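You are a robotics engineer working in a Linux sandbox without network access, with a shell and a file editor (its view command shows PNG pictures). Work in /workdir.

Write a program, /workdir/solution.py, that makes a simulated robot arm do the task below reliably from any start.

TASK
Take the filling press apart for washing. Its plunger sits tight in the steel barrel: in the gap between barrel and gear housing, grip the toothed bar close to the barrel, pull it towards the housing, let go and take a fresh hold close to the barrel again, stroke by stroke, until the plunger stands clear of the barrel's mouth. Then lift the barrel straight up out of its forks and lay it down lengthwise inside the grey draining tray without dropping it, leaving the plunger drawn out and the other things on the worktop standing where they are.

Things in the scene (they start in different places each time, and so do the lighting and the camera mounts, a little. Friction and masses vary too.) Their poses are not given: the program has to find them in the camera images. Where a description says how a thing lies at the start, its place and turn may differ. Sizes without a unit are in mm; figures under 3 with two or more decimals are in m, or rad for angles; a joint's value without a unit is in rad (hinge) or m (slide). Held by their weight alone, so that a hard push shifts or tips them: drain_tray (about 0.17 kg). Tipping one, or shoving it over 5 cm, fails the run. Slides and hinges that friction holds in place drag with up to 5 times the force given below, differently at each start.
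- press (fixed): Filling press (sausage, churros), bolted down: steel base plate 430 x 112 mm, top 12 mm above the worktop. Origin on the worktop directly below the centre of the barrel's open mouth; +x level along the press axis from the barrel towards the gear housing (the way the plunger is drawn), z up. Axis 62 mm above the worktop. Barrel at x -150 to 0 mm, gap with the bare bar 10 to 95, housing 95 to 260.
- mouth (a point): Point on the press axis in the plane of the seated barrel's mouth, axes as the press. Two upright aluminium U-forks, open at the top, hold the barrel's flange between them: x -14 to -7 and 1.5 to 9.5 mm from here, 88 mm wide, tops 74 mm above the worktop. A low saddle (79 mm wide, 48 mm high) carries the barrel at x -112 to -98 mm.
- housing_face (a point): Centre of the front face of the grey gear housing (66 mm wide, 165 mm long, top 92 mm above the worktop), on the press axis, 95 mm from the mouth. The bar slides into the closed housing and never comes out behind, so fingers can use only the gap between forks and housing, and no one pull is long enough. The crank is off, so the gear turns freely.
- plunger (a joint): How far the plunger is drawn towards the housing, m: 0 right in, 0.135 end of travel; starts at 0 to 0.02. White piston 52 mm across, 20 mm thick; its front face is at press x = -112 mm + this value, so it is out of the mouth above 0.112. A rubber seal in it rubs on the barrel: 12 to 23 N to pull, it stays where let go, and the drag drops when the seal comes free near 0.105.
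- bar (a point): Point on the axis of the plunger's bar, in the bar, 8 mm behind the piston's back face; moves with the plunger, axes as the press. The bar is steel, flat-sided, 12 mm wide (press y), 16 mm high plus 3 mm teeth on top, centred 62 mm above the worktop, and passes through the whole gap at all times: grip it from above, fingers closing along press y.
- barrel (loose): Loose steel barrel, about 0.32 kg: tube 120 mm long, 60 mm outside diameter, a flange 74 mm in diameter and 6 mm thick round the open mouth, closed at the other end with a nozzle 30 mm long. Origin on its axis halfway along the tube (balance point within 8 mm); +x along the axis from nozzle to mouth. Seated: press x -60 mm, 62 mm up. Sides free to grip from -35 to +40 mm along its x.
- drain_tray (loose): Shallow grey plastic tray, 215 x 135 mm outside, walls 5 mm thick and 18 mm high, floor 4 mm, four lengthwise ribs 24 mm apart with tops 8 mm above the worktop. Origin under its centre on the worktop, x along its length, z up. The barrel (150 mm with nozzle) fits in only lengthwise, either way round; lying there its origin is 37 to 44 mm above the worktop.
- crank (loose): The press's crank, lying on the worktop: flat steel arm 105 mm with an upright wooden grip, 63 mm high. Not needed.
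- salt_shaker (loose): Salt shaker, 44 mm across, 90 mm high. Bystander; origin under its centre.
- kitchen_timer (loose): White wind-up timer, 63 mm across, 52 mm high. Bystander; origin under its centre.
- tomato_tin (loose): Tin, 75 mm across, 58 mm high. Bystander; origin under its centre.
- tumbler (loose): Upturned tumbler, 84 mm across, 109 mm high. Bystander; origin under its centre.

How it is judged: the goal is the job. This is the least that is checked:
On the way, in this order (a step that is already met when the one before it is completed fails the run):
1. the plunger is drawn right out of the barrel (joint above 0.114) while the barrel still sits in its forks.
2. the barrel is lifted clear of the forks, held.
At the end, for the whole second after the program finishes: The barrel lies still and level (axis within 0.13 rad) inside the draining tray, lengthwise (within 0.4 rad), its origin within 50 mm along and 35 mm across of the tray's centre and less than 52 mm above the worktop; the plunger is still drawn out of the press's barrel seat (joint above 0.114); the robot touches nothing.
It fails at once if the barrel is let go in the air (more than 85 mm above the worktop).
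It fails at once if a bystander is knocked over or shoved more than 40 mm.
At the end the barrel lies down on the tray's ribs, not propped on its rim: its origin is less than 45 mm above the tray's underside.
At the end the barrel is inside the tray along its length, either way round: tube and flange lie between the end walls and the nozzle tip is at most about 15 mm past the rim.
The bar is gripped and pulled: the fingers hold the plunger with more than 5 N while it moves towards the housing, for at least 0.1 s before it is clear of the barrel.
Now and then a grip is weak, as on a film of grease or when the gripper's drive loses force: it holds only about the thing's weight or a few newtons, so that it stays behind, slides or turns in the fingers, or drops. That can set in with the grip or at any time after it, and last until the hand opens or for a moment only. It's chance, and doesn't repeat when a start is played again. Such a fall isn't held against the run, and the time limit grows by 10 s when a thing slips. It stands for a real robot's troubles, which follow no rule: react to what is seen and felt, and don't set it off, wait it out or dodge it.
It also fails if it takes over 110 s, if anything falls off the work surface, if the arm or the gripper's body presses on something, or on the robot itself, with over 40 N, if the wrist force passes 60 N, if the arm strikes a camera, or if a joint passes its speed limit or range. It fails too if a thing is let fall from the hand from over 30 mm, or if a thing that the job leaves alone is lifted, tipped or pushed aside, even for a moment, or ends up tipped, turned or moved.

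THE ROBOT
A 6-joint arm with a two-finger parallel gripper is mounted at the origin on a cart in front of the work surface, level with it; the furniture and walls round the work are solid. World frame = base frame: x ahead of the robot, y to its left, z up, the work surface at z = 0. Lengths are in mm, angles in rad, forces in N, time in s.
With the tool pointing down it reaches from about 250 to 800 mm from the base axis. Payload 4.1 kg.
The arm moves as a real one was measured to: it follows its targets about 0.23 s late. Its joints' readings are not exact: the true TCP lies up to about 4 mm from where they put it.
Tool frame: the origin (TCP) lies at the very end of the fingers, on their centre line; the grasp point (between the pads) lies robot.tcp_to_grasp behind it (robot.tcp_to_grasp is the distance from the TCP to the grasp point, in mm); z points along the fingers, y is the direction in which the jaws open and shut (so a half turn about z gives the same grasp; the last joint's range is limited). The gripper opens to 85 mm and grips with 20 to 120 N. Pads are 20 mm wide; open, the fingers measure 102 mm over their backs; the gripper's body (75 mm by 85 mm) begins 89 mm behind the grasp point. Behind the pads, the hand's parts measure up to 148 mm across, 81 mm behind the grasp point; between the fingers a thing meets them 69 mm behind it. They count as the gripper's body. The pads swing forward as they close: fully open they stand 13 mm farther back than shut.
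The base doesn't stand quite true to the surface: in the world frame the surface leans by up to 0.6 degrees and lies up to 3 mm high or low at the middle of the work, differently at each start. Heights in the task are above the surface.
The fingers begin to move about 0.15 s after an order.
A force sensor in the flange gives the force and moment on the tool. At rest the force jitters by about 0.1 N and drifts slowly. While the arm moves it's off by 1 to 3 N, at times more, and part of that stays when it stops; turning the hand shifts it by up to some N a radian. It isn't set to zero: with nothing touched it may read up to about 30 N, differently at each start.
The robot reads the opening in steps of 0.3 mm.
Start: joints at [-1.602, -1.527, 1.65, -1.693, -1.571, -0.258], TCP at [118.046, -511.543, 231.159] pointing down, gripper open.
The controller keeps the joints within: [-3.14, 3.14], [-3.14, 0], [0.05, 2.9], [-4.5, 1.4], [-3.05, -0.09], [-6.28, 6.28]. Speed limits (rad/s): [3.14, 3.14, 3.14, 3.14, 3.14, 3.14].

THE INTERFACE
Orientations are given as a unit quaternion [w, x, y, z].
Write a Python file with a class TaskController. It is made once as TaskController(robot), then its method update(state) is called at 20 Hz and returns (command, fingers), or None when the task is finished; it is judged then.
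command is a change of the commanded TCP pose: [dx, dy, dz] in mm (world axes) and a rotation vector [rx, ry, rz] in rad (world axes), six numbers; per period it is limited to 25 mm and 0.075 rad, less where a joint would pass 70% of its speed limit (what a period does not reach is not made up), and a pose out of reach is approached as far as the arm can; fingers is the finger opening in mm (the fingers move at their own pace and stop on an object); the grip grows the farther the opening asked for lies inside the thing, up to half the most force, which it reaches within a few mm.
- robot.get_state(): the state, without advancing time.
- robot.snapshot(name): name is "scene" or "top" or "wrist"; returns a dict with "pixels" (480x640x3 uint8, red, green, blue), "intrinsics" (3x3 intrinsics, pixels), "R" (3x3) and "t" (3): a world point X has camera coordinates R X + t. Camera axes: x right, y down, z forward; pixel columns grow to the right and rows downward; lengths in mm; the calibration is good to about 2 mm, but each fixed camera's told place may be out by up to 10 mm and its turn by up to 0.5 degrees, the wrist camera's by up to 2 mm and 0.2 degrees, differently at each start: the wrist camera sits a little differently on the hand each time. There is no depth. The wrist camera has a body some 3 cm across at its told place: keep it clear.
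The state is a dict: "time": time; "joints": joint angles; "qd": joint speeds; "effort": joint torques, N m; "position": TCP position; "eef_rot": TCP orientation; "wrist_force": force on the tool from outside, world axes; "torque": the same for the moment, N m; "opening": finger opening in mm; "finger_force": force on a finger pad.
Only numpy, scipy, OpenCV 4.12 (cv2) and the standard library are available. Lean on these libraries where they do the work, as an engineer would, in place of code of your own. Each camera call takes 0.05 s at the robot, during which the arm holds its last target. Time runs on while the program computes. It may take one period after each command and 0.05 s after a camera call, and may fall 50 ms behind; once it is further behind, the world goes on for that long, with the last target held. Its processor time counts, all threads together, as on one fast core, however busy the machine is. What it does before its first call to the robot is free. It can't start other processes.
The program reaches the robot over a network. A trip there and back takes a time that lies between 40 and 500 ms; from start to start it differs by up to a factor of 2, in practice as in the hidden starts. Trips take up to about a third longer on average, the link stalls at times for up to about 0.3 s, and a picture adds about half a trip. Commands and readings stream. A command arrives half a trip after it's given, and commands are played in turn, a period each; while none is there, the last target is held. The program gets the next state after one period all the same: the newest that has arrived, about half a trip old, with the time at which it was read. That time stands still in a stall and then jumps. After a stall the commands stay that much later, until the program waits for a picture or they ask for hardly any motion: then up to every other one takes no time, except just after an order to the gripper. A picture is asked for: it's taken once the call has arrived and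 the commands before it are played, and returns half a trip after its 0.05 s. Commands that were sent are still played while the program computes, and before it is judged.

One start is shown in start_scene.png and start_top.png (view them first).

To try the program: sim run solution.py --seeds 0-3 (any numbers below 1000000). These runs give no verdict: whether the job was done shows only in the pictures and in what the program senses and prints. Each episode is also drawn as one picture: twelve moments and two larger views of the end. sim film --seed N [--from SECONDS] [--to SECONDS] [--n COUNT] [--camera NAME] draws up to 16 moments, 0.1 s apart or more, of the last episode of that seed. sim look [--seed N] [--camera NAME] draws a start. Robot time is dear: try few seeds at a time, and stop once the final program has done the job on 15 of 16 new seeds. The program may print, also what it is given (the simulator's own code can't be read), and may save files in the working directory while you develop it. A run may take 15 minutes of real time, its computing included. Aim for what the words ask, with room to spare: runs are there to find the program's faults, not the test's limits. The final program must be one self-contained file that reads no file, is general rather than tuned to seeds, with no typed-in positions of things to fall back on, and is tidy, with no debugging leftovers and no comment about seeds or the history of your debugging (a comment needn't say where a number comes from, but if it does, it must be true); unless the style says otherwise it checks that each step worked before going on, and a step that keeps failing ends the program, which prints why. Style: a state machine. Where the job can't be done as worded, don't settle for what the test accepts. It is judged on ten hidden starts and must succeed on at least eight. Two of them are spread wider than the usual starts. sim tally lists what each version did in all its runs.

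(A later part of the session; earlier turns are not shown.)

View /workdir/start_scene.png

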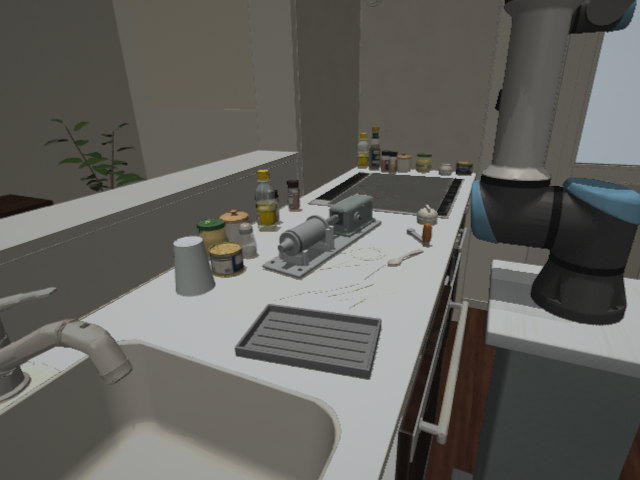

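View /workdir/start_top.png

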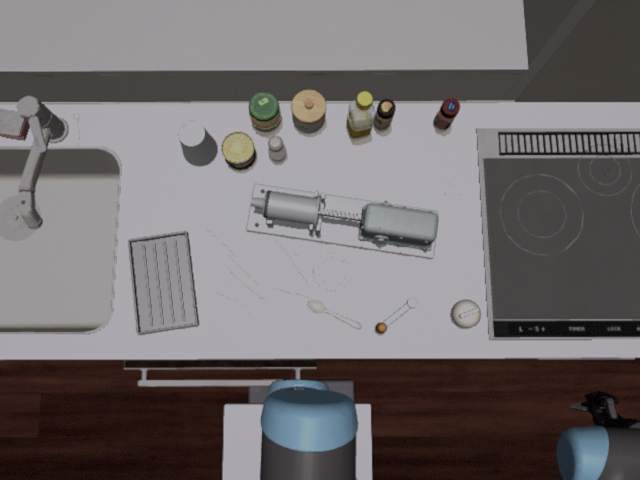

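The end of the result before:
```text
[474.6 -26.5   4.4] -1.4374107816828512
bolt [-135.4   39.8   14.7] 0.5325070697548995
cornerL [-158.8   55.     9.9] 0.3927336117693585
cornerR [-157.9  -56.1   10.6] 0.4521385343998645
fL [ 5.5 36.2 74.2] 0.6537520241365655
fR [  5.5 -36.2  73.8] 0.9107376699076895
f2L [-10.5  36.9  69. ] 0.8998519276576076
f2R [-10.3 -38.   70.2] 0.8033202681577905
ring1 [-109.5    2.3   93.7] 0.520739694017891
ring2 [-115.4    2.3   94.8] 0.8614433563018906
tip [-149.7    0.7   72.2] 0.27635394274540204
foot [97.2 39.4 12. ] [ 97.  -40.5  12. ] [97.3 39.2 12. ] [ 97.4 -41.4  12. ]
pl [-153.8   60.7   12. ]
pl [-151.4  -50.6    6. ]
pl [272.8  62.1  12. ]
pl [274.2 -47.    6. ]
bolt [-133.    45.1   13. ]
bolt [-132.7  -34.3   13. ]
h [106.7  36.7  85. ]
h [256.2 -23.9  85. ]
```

```bash
cd /workdir; cat > vis.py <<'E'
from enum import Enum, auto

import cv2
import numpy as np
from scipy.ndimage import map_coordinates
from scipy.optimize import least_squares
from scipy.spatial.transform import Rotation

cv2.setNumThreads(1)

# ---------------------------------------------------------------- geometry (mm, rad)

AXIS_Z = 62.0                # press axis above the worktop
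BARREL_SEAT_X = -60.0        # origin of the seated barrel, press frame
TUBE_R, FLANGE_R, PISTON_R = 30.0, 37.0, 26.0
PISTON_FRONT_X, PISTON_THICK = -112.0, 20.0
WORK_AREA = ((230.0, 800.0), (-480.0, 560.0))     # part of the worktop that is searched


class Pose:
    """Position and orientation of a frame in the world."""

    def __init__(self, p, rot):
        self.p = np.array(p, float)
        self.rot = rot

    @classmethod
    def upright(cls, p, yaw):
        return cls(p, Rotation.from_euler("z", yaw))

    def to_world(self, points):
        return self.rot.apply(points) + self.p

    def to_local(self, points):
        return self.rot.inv().apply(points - self.p)

    def __mul__(self, other):
        return Pose(self.to_world(other.p), self.rot * other.rot)

    def inv(self):
        return Pose(self.to_local(np.zeros(3)), self.rot.inv())

    def axis(self, index):
        return self.rot.as_matrix()[:, index]

    @property
    def yaw(self):
        x = self.axis(0)
        return np.arctan2(x[1], x[0])


# ---------------------------------------------------------------- edge models
# A model maps the eye's position (in the thing's frame) to the edges seen from
# there: one row per sample, holding a point and the edge's direction.

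def line(a, b, spacing=7.0):
    a, b = np.array(a, float), np.array(b, float)
    length = np.linalg.norm(b - a)
    count = max(2, round(length / spacing))
    points = a + np.outer((np.arange(count) + 0.5) / count, b - a)
    return np.hstack([points, np.tile((b - a) / length, (count, 1))])


def facing(eye, radius, z):
    """Bearing of the eye round an x-parallel cylinder, and half the angle it sees."""
    dy, dz = eye[1], eye[2] - z
    return np.arctan2(dz, dy), np.arccos(min(1.0, radius / np.hypot(dy, dz)))


def arc(eye, x, radius, z=0.0, count=11):
    """The part of a circle round the x axis that faces the eye."""
    bearing, half = facing(eye, radius, z)
    a = bearing + 0.8 * half * np.linspace(-1, 1, count)
    return np.column_stack([np.full(count, x), radius * np.cos(a), z + radius * np.sin(a),
                            np.zeros(count), -np.sin(a), np.cos(a)])


def flanks(eye, x0, r0, x1, r1, z=0.0, spacing=7.0):
    """The two silhouette lines of a cylinder or slim cone along x."""
    bearing, half = facing(eye, (r0 + r1) / 2, z)
    return np.vstack([line((x0, r0 * np.cos(a), z + r0 * np.sin(a)),
                           (x1, r1 * np.cos(a), z + r1 * np.sin(a)), spacing)
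                      for a in (bearing - half, bearing + half)])


def outline(eye, x0, x1, y0, y1, low, top, spacing=7.0):
    """Silhouette of a flat box: the foot of each side that is seen, else its top."""
    sides = [((x0, y0), (x1, y0), eye[1] < y0), ((x0, y1), (x1, y1), eye[1] > y1),
             ((x0, y0), (x0, y1), eye[0] < x0), ((x1, y0), (x1, y1), eye[0] > x1)]
    return np.vstack([line((*a, low if seen else top), (*b, low if seen else top), spacing)
                      for a, b, seen in sides])


def barrel_edges(eye):
    band = [arc(eye, x, TUBE_R + 0.7) for x in (-55.5, -49.5)]
    flange = [arc(eye, x, FLANGE_R) for x in (54.0, 60.0)]
    return np.vstack([flanks(eye, -48, TUBE_R, 48, TUBE_R), flanks(eye, -88, 8, -70, 10.5, spacing=5),
                      *band, *flange])


def press_edges(eye):
    seat = np.array([BARREL_SEAT_X, 0, AXIS_Z, 0, 0, 0])
    parts = [outline(eye, -159.5, 270.5, -56, 56, 1, 11, 10), barrel_edges(eye - seat[:3]) + seat,
             line((97, -40, 14), (97, 40, 14))]
    for s in (-1, 1):
        parts += [line((14, 6 * s, 70), (90, 6 * s, 70)), line((108, 33 * s, 80), (248, 33 * s, 80), 10)]
        parts += [line((x, 31 * s, z), (x, 43 * s, z), 4) for x, z in ((-14, 70), (-7, 70), (1.5, 72), (9.5, 72))]
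    parts.append(line((260, -24, 80), (260, 24, 80)))
    return np.vstack(parts)


def tray_edges(eye):
    ribs = [line((-90, y, 7), (90, y, 7), 15) for y in (-36, -12, 12, 36)]
    inner_rim = outline(eye, -102.5, 102.5, -62.5, 62.5, 18, 18)
    return np.vstack([outline(eye, -107.5, 107.5, -67.5, 67.5, 0, 18), inner_rim, *ribs])


# ---------------------------------------------------------------- vision

class View:
    """A calibrated picture, as log brightness so that edges count the same in shadow."""

    def __init__(self, shot, mask_hand):
        self.R, self.t, self.K = shot["R"], shot["t"], shot["intrinsics"]
        self.eye = -self.R.T @ self.t
        grey = cv2.cvtColor(shot["pixels"], cv2.COLOR_RGB2GRAY)
        self.log = cv2.GaussianBlur(np.log(grey.astype(np.float32) + 8), (0, 0), 0.7)
        self.free = np.zeros(grey.shape, np.uint8)
        self.free[3:-3, 3:-3] = 1
        if mask_hand:
            _, labels = cv2.connectedComponents((grey < 10).astype(np.uint8))
            hand = np.isin(labels, labels[-1][labels[-1] > 0]).astype(np.uint8)
            self.free[cv2.dilate(hand, np.ones((15, 41), np.uint8)) > 0] = 0

    def project(self, points):
        h = (points @ self.R.T + self.t) @ self.K.T
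        return h[..., :2] / h[..., 2:]

    def sample(self, image, pixels):
        return map_coordinates(image, [pixels[..., 1], pixels[..., 0]], order=1, output=float)

    def plan(self, corner, cell, size, z):
        """The picture redrawn on the level plane at height z, and where that is valid."""
        grid = np.array([[cell, 0, corner[0]], [0, cell, corner[1]], [0, 0, z]])
        homography = self.K @ (self.R @ grid + np.outer(self.t, [0, 0, 1]))
        flags = cv2.INTER_LINEAR | cv2.WARP_INVERSE_MAP
        return (cv2.warpPerspective(self.log, homography, size, flags=flags, borderMode=cv2.BORDER_REPLICATE),
                cv2.warpPerspective(self.free, homography, size, flags=flags))


def search(view, model, area, yaws, z=0.0, cell=3.0):
    """Best upright pose of a model over an area and a set of yaws, and its score (0 to 1)."""
    bins, full_contrast = 18, 0.06
    low = np.array([area[0][0], area[1][0]])
    nx, ny = (int((b - a) / cell) + 1 for a, b in area)
    eye = np.array([0, 0, view.eye[2] - z])
    edges = model(eye)
    pad = int(np.linalg.norm(edges[:, :2], axis=1).max() / cell) + 2
    size = (nx + 2 * pad, ny + 2 * pad)
    gradients, strengths = {}, {}

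    def strength(height, direction):
        """How clearly each cell shows an edge of the given height and direction."""
        if height not in gradients:
            image, valid = view.plan(low - (pad + 0.25) * cell, cell / 2, (2 * size[0], 2 * size[1]), z + height)
            gradients[height] = [cv2.Sobel(image, cv2.CV_32F, *d, scale=0.25) * valid for d in ((1, 0), (0, 1))]
        if (height, direction) not in strengths:
            gx, gy = gradients[height]
            c, s = np.float32(np.cos(direction * np.pi / bins)), np.float32(np.sin(direction * np.pi / bins))
            across = np.abs(c * gy - s * gx) - 1.5 * np.abs(c * gx + s * gy)
            clear = cv2.dilate(np.clip(across / full_contrast, 0, 1), np.ones((3, 3), np.uint8))
            strengths[height, direction] = cv2.resize(clear, size, interpolation=cv2.INTER_AREA)
        return strengths[height, direction]

    heights = np.round(edges[:, 2] / 15).astype(int) * 15
    best = (-1.0, None)
    for yaw in yaws:
        turn = Rotation.from_euler("z", yaw)
        cells = np.round(turn.apply(edges[:, :3])[:, :2] / cell).astype(int) + pad
        directions = np.round((np.arctan2(edges[:, 4], edges[:, 3]) + yaw) * bins / np.pi).astype(int) % bins
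        total = np.zeros((ny, nx), np.float32)
        for (i, j), height, direction in zip(cells, heights, directions):
            total += strength(height, direction)[j:j + ny, i:i + nx]
        _, score, _, place = cv2.minMaxLoc(total)
        if score / len(edges) > best[0]:
            best = (score / len(edges), Pose([*(low + cell * np.array(place)), z], turn))
    return best[1], best[0]


def match_edges(view, model, pose, reach):
    """Pairs model samples with picture edges up to `reach` pixels away.

    Returns the paired points, their edge pixels and normals, and how many samples were in sight."""
    edges = model(pose.to_local(view.eye))
    pixels = view.project(pose.to_world(edges[:, :3]))
    along = view.project(pose.to_world(edges[:, :3] + edges[:, 3:])) - pixels
    along /= np.linalg.norm(along, axis=1, keepdims=True)
    normals = along[:, ::-1] * [-1, 1]
    offsets = np.arange(-reach - 1, reach + 1.01, 0.25)
    scan = pixels[:, None] + offsets[:, None] * normals[:, None]
    seen = view.sample(view.free, scan).min(axis=1) > 0.5
    profile = np.mean([view.sample(view.log, scan + k * along[:, None]) for k in (-2, -1, 0, 1, 2)], axis=0)
    slope = np.abs(np.gradient(profile, offsets, axis=1))
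    slope = cv2.GaussianBlur(slope, (7, 1), 0)
    peak = (slope >= np.roll(slope, 1, 1)) & (slope > np.roll(slope, -1, 1)) & (np.abs(offsets) <= reach)
    merit = peak * (slope > 0.012) * np.sqrt(np.minimum(slope, 0.1)) * np.exp(-(offsets / reach) ** 2)
    found = seen & (merit.max(axis=1) > 0)
    hits = scan[np.arange(len(edges)), merit.argmax(axis=1)]
    return edges[found, :3], hits[found], normals[found], seen.sum()


def refine(views, model, pose, slack, reaches=(6, 4, 3, 2)):
    """Fits a model to the edges in several views.

    `slack` says how far the pose may plausibly be out, in its own axes (3 x mm, 3 x rad).
    Returns the pose and the share of the samples in sight that lie on an edge."""
    slack = np.array(slack, float)

    def moved(x):
        return pose * Pose(x[:3] * slack[:3], Rotation.from_rotvec(x[3:] * slack[3:]))

    def errors(x, matches):
        trial = moved(x)
        return np.concatenate([np.sum((view.project(trial.to_world(points)) - hits) * normals, axis=1)
                               for view, (points, hits, normals, _) in zip(views, matches)])

    x = np.zeros(6)
    for reach in reaches:
        matches = [match_edges(view, model, moved(x), reach) for view in views]
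        x = least_squares(lambda x: np.r_[errors(x, matches), x], x, loss="soft_l1", f_scale=0.7, max_nfev=12).x
    in_sight = sum(m[3] for m in matches)
    return moved(x), np.sum(np.abs(errors(x, matches)) < 1.5) / max(in_sight, 30)
E
cat > tv.py <<'E'
import pickle,time,sys
from vis import *
np.set_printoptions(precision=2,suppress=True)
def draw(shot,items,scale=2):
    v=View(shot,False)
    im=np.clip((np.log(shot['pixels'][...,::-1]+4.)-np.log(15))/(np.log(255)-np.log(15))*255,0,255).astype('u1')
    im=cv2.resize(im,None,fx=scale,fy=scale,interpolation=cv2.INTER_CUBIC)
    for m,p in items:
        for u in v.project(p.to_world(m(p.to_local(v.eye))[:,:3])): cv2.circle(im,tuple(np.round((u+.5)*scale-.5).astype(int)),1,(0,0,255),-1)
    return im
if __name__=='__main__':
    P=pickle.load(open('d/p1.pkl','rb'))
    ims=[]
    for f in [f'pics/look_{i}.png' for i in range(1,9)]+['start_top.png']:
        s=dict(P[0]); s['pixels']=cv2.imread(f)[...,::-1].copy(); v=View(s,False)
        t=time.process_time()
        p,a=search(v,press_edges,WORK_AREA,np.radians(np.arange(0,360,2)))
        t1=time.process_time()
        q,b=search(v,tray_edges,WORK_AREA,np.radians(np.arange(0,180,3)))
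        t2=time.process_time()
        _,a2=search(v,press_edges,WORK_AREA,p.yaw+np.radians(np.arange(20,340,2)))
        _,b2=search(v,tray_edges,WORK_AREA,q.yaw+np.radians(np.arange(20,160,3)))
        print(f,p.p,round(p.yaw,2),round(a,2),round(a2,2),q.p,round(q.yaw,2),round(b,2),round(b2,2),t1-t,t2-t1)
        ims.append(draw(s,[(press_edges,p),(tray_edges,q)],1))
        if len(ims)==1: p0,q0=p,q
    cv2.imwrite('m.png',np.vstack([np.hstack(ims[i:i+3]) for i in (0,3,6)]))
    ims=[]
    for m,p,idx in ((press_edges,p0,(2,3,4)),(tray_edges,q0,(5,6))):
        V=[View(P[i],True) for i in idx]
        t=time.process_time()
        p,a=search(V[0],m,[(c-30,c+30) for c in p.p[:2]],p.yaw+np.radians(np.arange(-4,4.1,1)),cell=1.5);print(p.p,p.yaw,a,time.process_time()-t)
        for sub in (V[:1],V[:2],V[1:],V):
            r,a=refine(sub,m,p,[5,5,4,.004,.004,.03]);print(r.p,r.rot.as_euler('xyz')*1000,a,time.process_time()-t)
        ims+=[draw(P[i],[(m,r)]) for i in idx]
    cv2.imwrite('m2.png',np.hstack([i[:,500:1150] for i in ims[:3]])); cv2.imwrite('m3.png',np.hstack([i[:,200:1150] for i in ims[3:]]))
E
python3 tv.py
```

View /workdir/m.png

View /workdir/m2.png

View /workdir/m3.png

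```text
pics/look_1.png [482. -30.   0.] -1.43 0.91 0.68 [497. 291.   0.] 0.16 0.99 0.59 2.119384778 0.5457958129999998
pics/look_2.png [632. -69.   0.] -1.61 0.87 0.7 [458. 216.   0.] 3.09 0.93 0.58 2.627366695 0.7220287679999995
pics/look_3.png [602. -84.   0.] -1.95 0.91 0.69 [545. 273.   0.] 0.0 0.99 0.63 2.306047106000001 0.5965311349999993
pics/look_4.png [500.  -3.   0.] -1.54 0.9 0.69 [521. 252.   0.] 0.0 0.98 0.59 2.2200116260000016 0.6798765669999973
pics/look_5.png [521.  48.   0.] -1.22 0.87 0.65 [377. 327.   0.] 0.05 0.99 0.58 2.5515868929999996 0.6666031080000003
pics/look_6.png [ 674. -111.    0.] -1.47 0.85 0.66 [548. 324.   0.] 0.0 0.98 0.64 2.212049604999997 0.602207657000001
pics/look_7.png [548. -63.   0.] -1.36 0.82 0.61 [434. 219.   0.] 2.88 0.98 0.62 2.5903838129999954 0.6884470020000037
pics/look_8.png [566. -51.   0.] -1.71 0.9 0.71 [533. 216.   0.] 3.04 0.98 0.57 2.311004492000002 0.5855425219999972
start_top.png [590. -21.   0.] -1.71 0.85 0.67 [446. 327.   0.] 0.16 0.99 0.58 2.484416105000001 0.6887780550000002
[476.  -25.5   0. ] -1.4311699866353502 0.6468739645821707 0.2399532149999999
[474.97 -26.11   4.55] [   -6.59     1.03 -1434.62] 0.8942307692307693 0.29976439499999685
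[474.76 -26.32   3.97] [  -11.4     -1.6  -1433.26] 0.7692307692307693 0.3962274129999983
[474.73 -26.3    3.54] [  -17.02    -0.88 -1432.96] 0.6819407008086253 0.47873990299999747
[474.8  -26.23   3.85] [  -15.5     -0.67 -1433.42] 0.7253886010362695 0.612138287999997
[491.  295.5   0. ] 0.17453292519943292 0.9929006277037061 0.03335371200000026
[490.04 296.65   0.02] [ 31.28  18.27 172.83] 0.8636363636363636 0.11154570000000064
[492.42 296.24   4.09] [ -3.91 -11.38 170.16] 0.6901408450704225 0.2141650129999988
[493.66 295.98   3.77] [  2.58   6.44 165.1 ] 0.6120218579234973 0.27044072700000044
[492.42 296.24   4.09] [ -3.91 -11.38 170.16] 0.6901408450704225 0.3738184539999949
```

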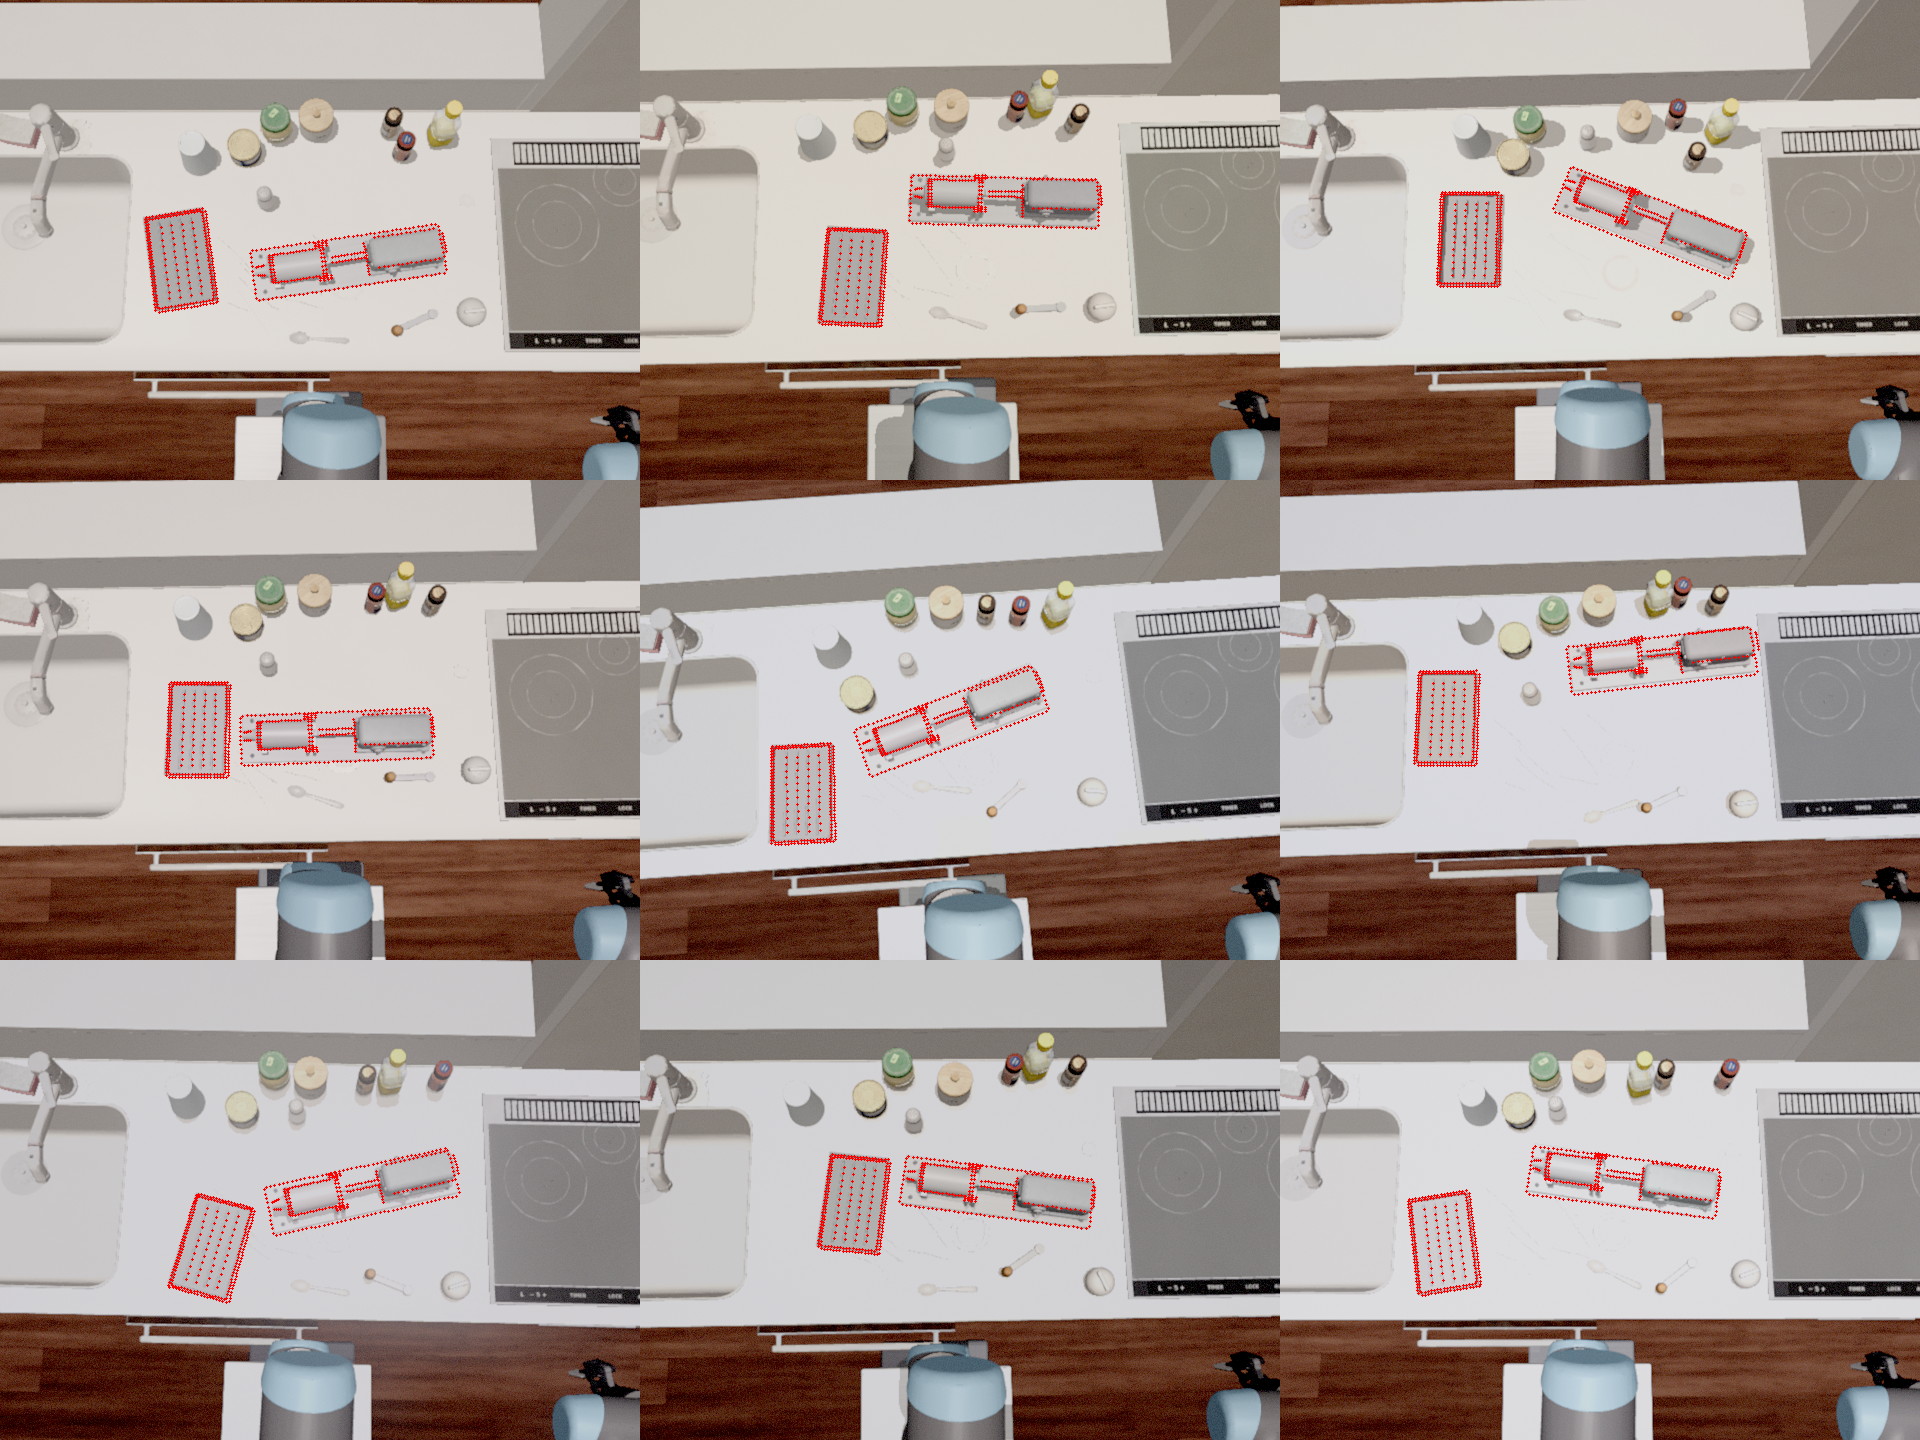

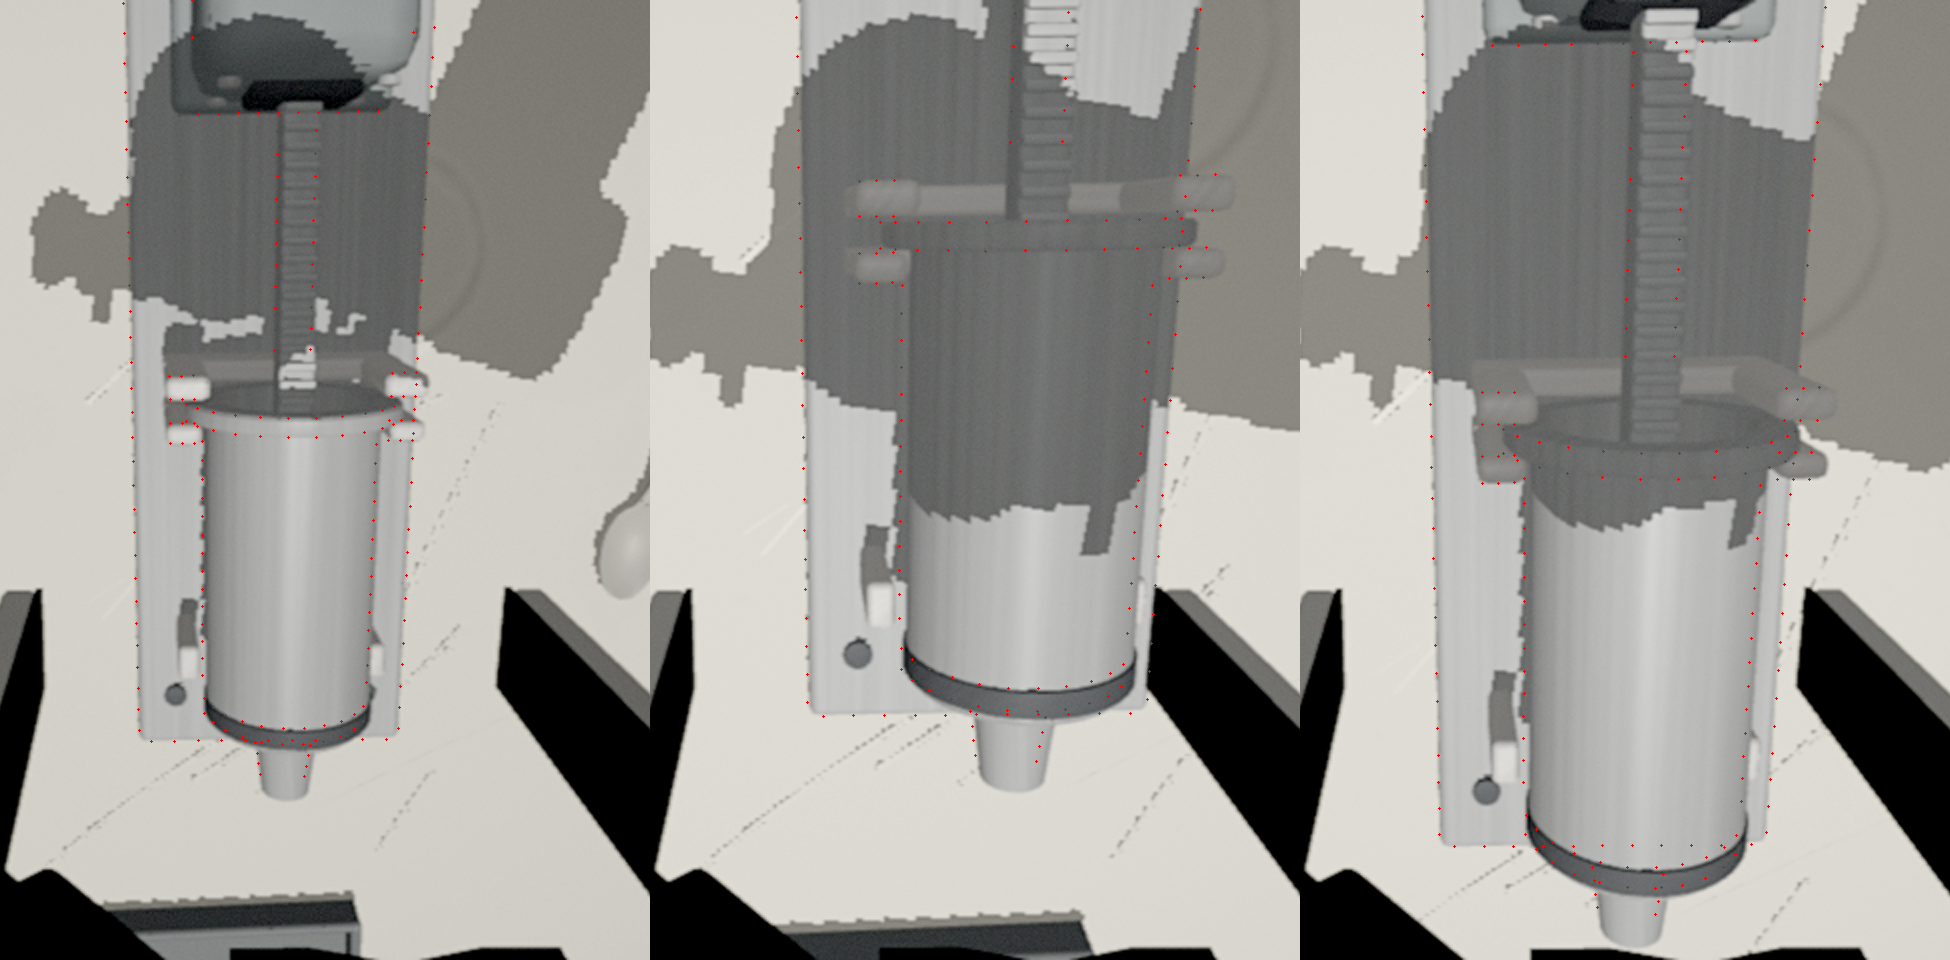

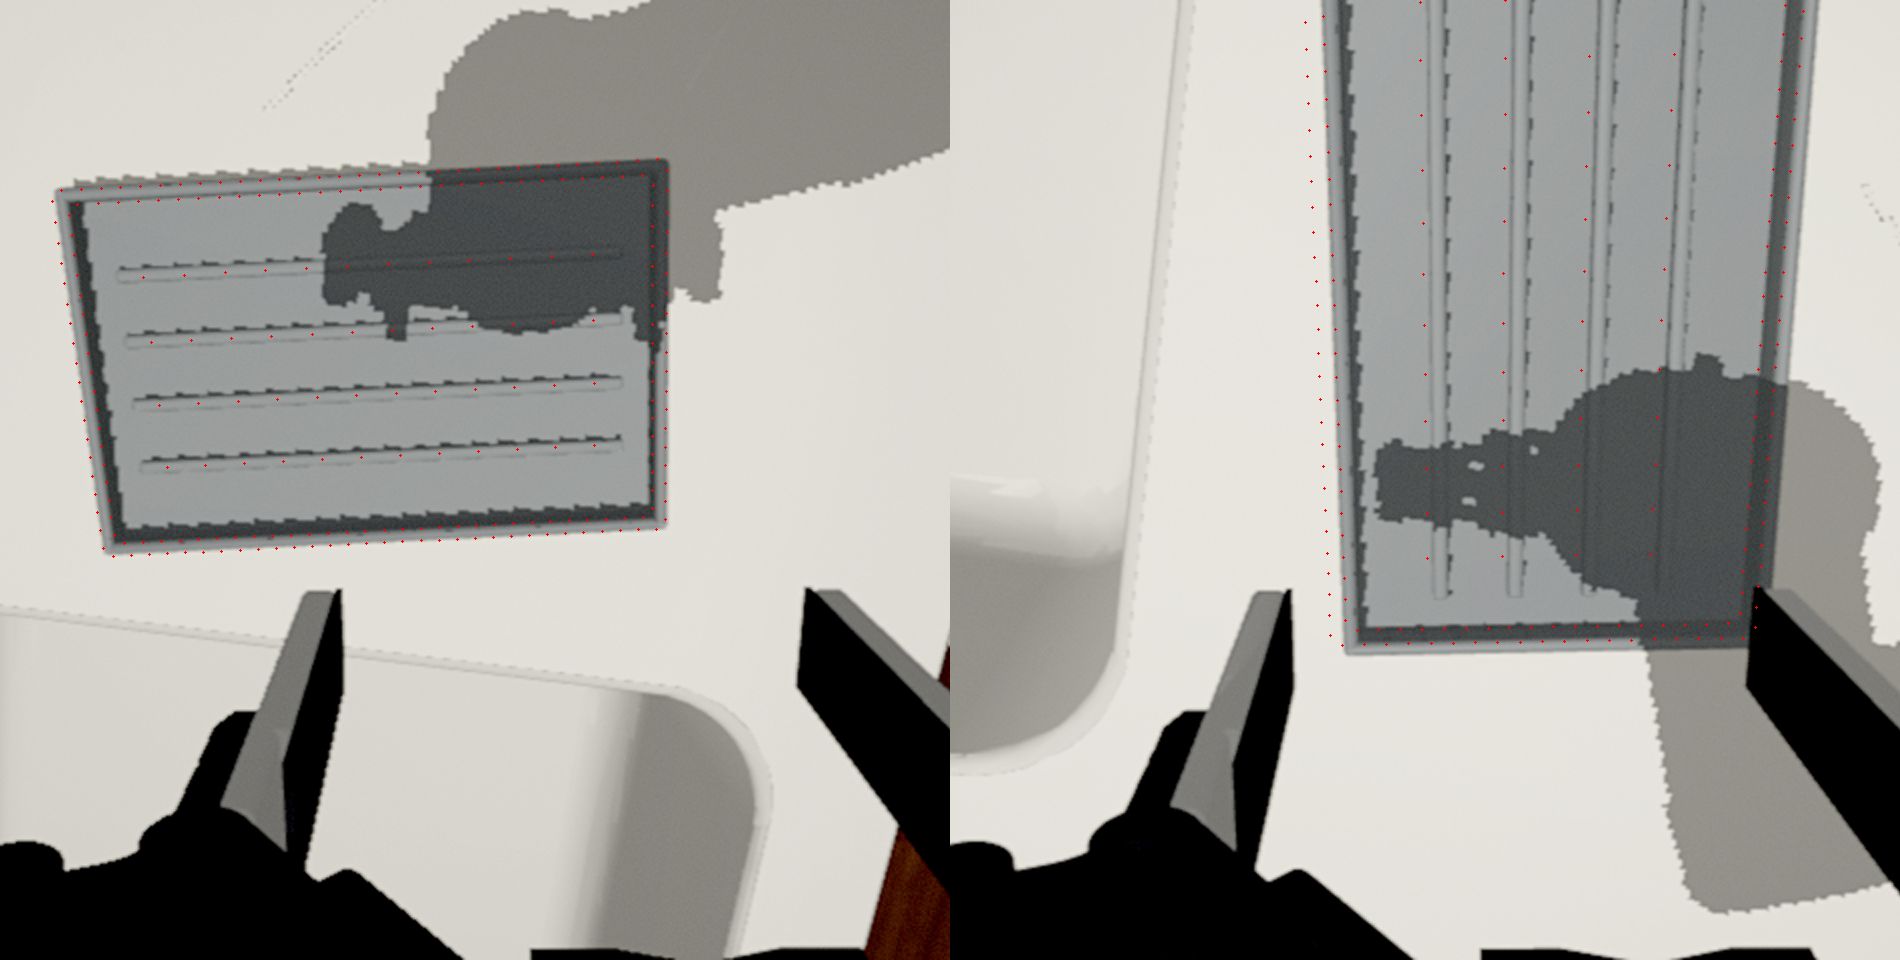

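```bash
cd /workdir; cat > tv2.py <<'E'
from tv import *
P=pickle.load(open('d/p1.pkl','rb'))
def tool(s): return Pose(s['st']['position'],Rotation.from_quat(s['st']['eef_rot'],scalar_first=True))
def pads(eye,w=11,h=42.6,z=-13):
    return np.vstack([np.vstack([line((-w,s*h,z),(w,s*h,z),2),line((-w,s*h,z-2),(-w,s*h,z-25),3),line((w,s*(h+1.5),z),(w,s*(h+6),z),1)]) for s in (-1,1)])
for s in P[2:7]:
    v=View(s,False);T=tool(s)
    print(T.to_local(v.eye),(T.rot.inv()*Rotation.from_matrix(v.R.T)).as_rotvec()*1000,s['st']['opening'])
    r,a=refine([v],pads,T,[3,3,3,1e-4,1e-4,1e-4],(12,8,4,2));print('   ',T.to_local(r.p),a)
a=draw(s,[(pads,T)],4)[1100:1700,900:2400];b=draw(s,[(pads,r)],4)[1100:1700,900:2400]
cv2.imwrite('m.png',np.vstack([a,b]))
E
python3 tv2.py
```

View /workdir/m.png

```text
[  73.47  -21.94 -189.08] [-200.36 -198.38 1561.57] 85.02
    [-3.64  0.49 -2.99] 0.8043478260869565
[  73.47  -21.94 -189.08] [-200.35 -198.36 1561.59] 85.02
    [-0.32  0.01  3.74] 0.6956521739130435
[  73.48  -21.94 -189.09] [-200.36 -198.37 1561.55] 85.02
    [-1.14  0.69 -2.6 ] 0.8260869565217391
[  73.48  -21.94 -189.08] [-200.36 -198.33 1561.59] 85.02
    [-1.02  0.68 -2.54] 0.8043478260869565
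[  73.48  -21.95 -189.08] [-200.36 -198.38 1561.55] 85.02
    [-1.2   0.63 -2.1 ] 0.8260869565217391
```

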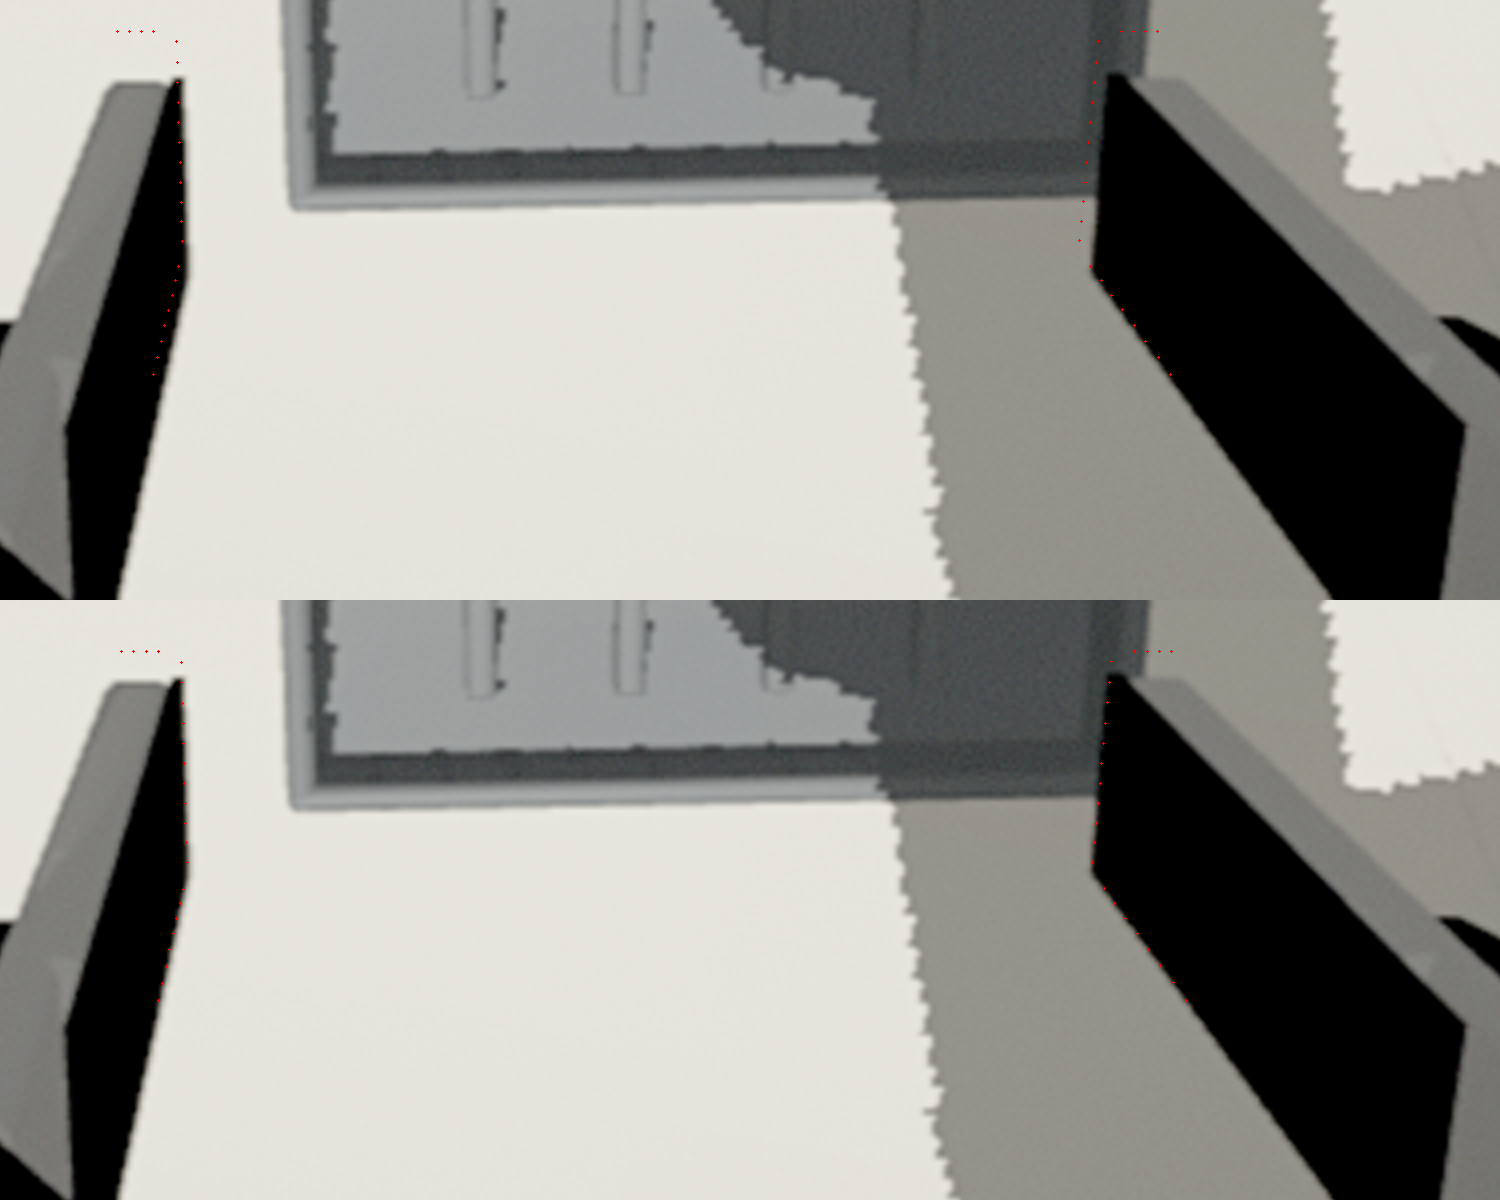

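```bash
cd /workdir; python3 - <<'E'
s=open('vis.py').read()
s=s.replace('''# ---------------------------------------------------------------- vision
''','''def pad_edges(eye):
    """Outline of the black faces of the fully open pads, in the tool frame."""
    half, tip = 9.7, -13.0
    return np.vstack([edge for y in (-42.6, 42.6) for edge in (
        line((-half + 1, y, tip), (half - 1, y, tip), 2),
        line((-half, y, tip - 2), (-half, y, tip - 28), 3),
        line((half, y, tip - 6), (half, y, tip - 28), 3))])


# ---------------------------------------------------------------- vision
''')
open('vis.py','w').write(s)
E
cat > tv2.py <<'E'
from tv import *
P=pickle.load(open('d/p1.pkl','rb'))
def tool(s): return Pose(s['st']['position'],Rotation.from_quat(s['st']['eef_rot'],scalar_first=True))
for s in P[2:7]:
    s2=dict(s,pixels=np.minimum(s['pixels'],24))
    v=View(s2,False);T=tool(s)
    r,a=refine([v],pad_edges,T,[3,3,1,1e-4,1e-4,1e-4],(12,8,4,2));print('   ',T.to_local(r.p),a)
a=draw(s,[(pad_edges,T)],4)[1100:1700,900:2400];b=draw(s,[(pad_edges,r)],4)[1100:1700,900:2400]
cv2.imwrite('m.png',np.vstack([a,b]))
E
python3 tv2.py
cat > probe2_tail.py <<'E'

import pickle
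np.set_printoptions(precision=2,suppress=True)
DOWN=Rotation.from_euler('x',np.pi)
class TaskController:
    def __init__(s,robot):
        s.r=robot; s.g=None; s.pics=[]; s.f=85; s.log=[]; s.tag=''
    def snap(s,n):
        d=s.r.snapshot(n); d['name']=n; d['st']=s.st; s.pics.append(d); return d
    def move(s,T,v=300,wait=22):
        dp=T.p-s.c.p; dr=(T.rot*s.c.rot.inv()).as_rotvec()
        n=int(max(np.linalg.norm(dp)/v,np.linalg.norm(dr)/1.3,.2)*1.57/.05)+1
        u=np.diff((1-np.cos(np.linspace(0,np.pi,n+1)))/2)
        for k in u:
            s.c=Pose(s.c.p+dp*k,Rotation.from_rotvec(dr*k)*s.c.rot); yield np.r_[dp*k,dr*k]
        yield from s.wait(wait)
    def wait(s,n):
        for i in range(n): yield np.zeros(6)
    def at(s,x,y,z): return s.press*Pose([x,y,z],Rotation.from_euler('z',np.pi)*DOWN)
    def rep(s,m): print(m,round(s.st['time'],1),s.press.to_local(s.st['position']),s.press.rot.inv().apply(s.st['wrist_force']-s.f0),s.st['opening'],s.st['finger_force'])
    def run(s):
        s.c=Pose(s.st['position'],Rotation.from_quat(s.st['eef_rot'],scalar_first=True))
        v=View(s.snap('top'),False)
        s.press,a=search(v,press_edges,WORK_AREA,np.radians(np.arange(0,360,3)),cell=4)
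        yield from s.move(Pose([420,-250,260],Rotation.from_euler('z',0.1)*DOWN),wait=0)
        yield from s.move(s.at(50,-22,230)); d1=s.snap('wrist')
        T=s.c
        r,a=refine([View(dict(d1,pixels=np.minimum(d1['pixels'],24)),False)],pad_edges,T,[3,3,1,1e-4,1e-4,1e-4],(12,8,4,2)); off=T.to_local(r.p); print(off,a)
        def V(d): return View(dict(d,t=d['t']+d['R']@s.c.rot.apply(off)),True)
        v1=V(d1); p=s.press
        p,a=search(v1,press_edges,[(c-30,c+30) for c in p.p[:2]],p.yaw+np.radians(np.arange(-4,4.1,1)),cell=1.5);print(p.p,p.yaw,a)
        s.press,a=refine([v1],press_edges,p,[5,5,4,.003,.003,.03]);print(s.press.p,s.press.rot.as_euler('xyz')*1000,a)
        yield from s.move(s.at(26,0,135)); v2=V(s.snap('wrist'))
        s.press,a=refine([v1,v2],press_edges,s.press,[5,5,4,.003,.003,.03]);print(s.press.p,s.press.rot.as_euler('xyz')*1000,a)
        s.f=36; s.f0=s.st['wrist_force']
        yield from s.move(s.at(26,0,135),wait=10)
        for k,(x0,x1) in enumerate(((26,74),(26,74),(46,58))):
            yield from s.move(s.at(x0,0,50),80); s.rep('at'); s.f0=s.st['wrist_force']
            s.f=0; yield from s.wait(25); s.rep('closed')
            if k==0:
                for y in (1,-1,0): yield from s.move(s.at(x0,y,50)); s.rep('y')
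                for z in (51,50): yield from s.move(s.at(x0,0,z)); s.rep('z')
            yield from s.move(s.at(x1,0,50),40); s.rep('pulled'); s.snap('wrist')
            s.f=36; yield from s.wait(20); s.rep('open'); s.snap('wrist')
        yield from s.move(s.at(58,0,135),100); s.snap('wrist')
        s.f=85
        yield from s.move(s.at(-60,0,135),200); s.snap('wrist')
        pickle.dump((s.pics,s.log,s.press.p,s.press.rot.as_quat(),off),open('d/p2.pkl','wb'))
    def update(s,st):
        s.st=st
        if s.g is None: s.g=s.run()
        c=next(s.g,None)
        s.log.append((st,s.c.p,s.f))
        return None if c is None else (c,s.f)
E
cat vis.py probe2_tail.py > probe2.py; sim run probe2.py --seeds 5
```

```text
    [-1.53  0.55 -3.02] 1.0
    [-1.52  0.54 -3.02] 1.0
    [-1.52  0.54 -3.11] 1.0
    [-1.52  0.54 -3.13] 1.0
    [-1.6   0.48 -2.53] 1.0
seed 5: ran (46.3 s, 0.54 s of it while the program computed)
  peaks (forces smoothed over 0.04 s; joint_speed as a share of its limit): {'wrist_N': 22.56, 'joint_speed': 0.31}
  printed:
    [ 0.78  0.47 -2.04] 0.86
    [ 668. -134.    0.] -1.5009831567151233 0.6888646806989397
    [ 669.24 -133.6    -2.59] [   -1.2      1.27 -1508.78] 0.9386792452830188
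    [ 669.19 -133.52   -3.16] [   -1.21     0.07 -1508.47] 0.9561643835616438
    at 12.1 [26.01 -0.02 49.99] [-0.27  0.07  0.32] 35.879999999999995 0.0
    closed 13.4 [26.03 -0.48 50.27] [-1.63 -8.77  7.29] 8.319999999999999 62.11383397690952
    y 14.8 [25.99 -0.19 50.24] [ -3.35 -18.51  12.88] 8.319999999999999 62.6465693431237
    y 16.3 [26.06 -0.78 50.29] [0.17 0.88 1.9 ] 8.319999999999999 61.53048276901245
    y 17.7 [25.99 -0.48 50.26] [-1.75 -9.17  7.44] 8.319999999999999 62.103908602148294
    z 19.2 [25.96 -0.57 50.46] [ 0.33 -4.12 -2.72] 8.319999999999999 61.04776918888092
    z 20.6 [25.97 -0.46 50.27] [-1.71 -8.79  7.71] 8.319999999999999 62.05499745905399
    pulled 23.6 [72.66 -0.12 50.  ] [-9.98 -5.08  5.14] 8.319999999999999 61.88429117202759
    open 25.0 [74.01 -0.01 49.99] [ 0.18 -0.08 -0.58] 35.879999999999995 0.0
    at 27.4 [25.99 -0.01 49.99] [ 0.16  0.22 -0.1 ] 35.879999999999995 0.0
    closed 28.7 [26.01 -0.46 50.27] [-1.84 -8.78  7.02] 8.319999999999999 62.10437038913369
    pulled 31.7 [72.67 -0.14 50.  ] [-10.22  -5.47   5.18] 8.319999999999999 61.880292892456055
    open 33.0 [73.99 -0.01 49.99] [ 0.11 -0.21  0.32] 35.879999999999995 0.0
    at 35.0 [45.99 -0.01 49.99] [ 0.67 -0.03 -0.31] 35.879999999999995 0.0
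    closed 36.3 [46.01 -0.32 50.28] [-1.72 -6.38  6.04] 8.319999999999999 61.992011200636625
    pulled 37.9 [56.81 -0.23 50.2 ] [-10.24  -8.08   8.66] 8.319999999999999 62.236767522990704
    open 39.2 [58.   -0.01 49.99] [-0.29  0.04  0.09] 35.879999999999995 0.0
seed 5 drawn, picture: /workdir/pics/film_3_5.png
1 run
```

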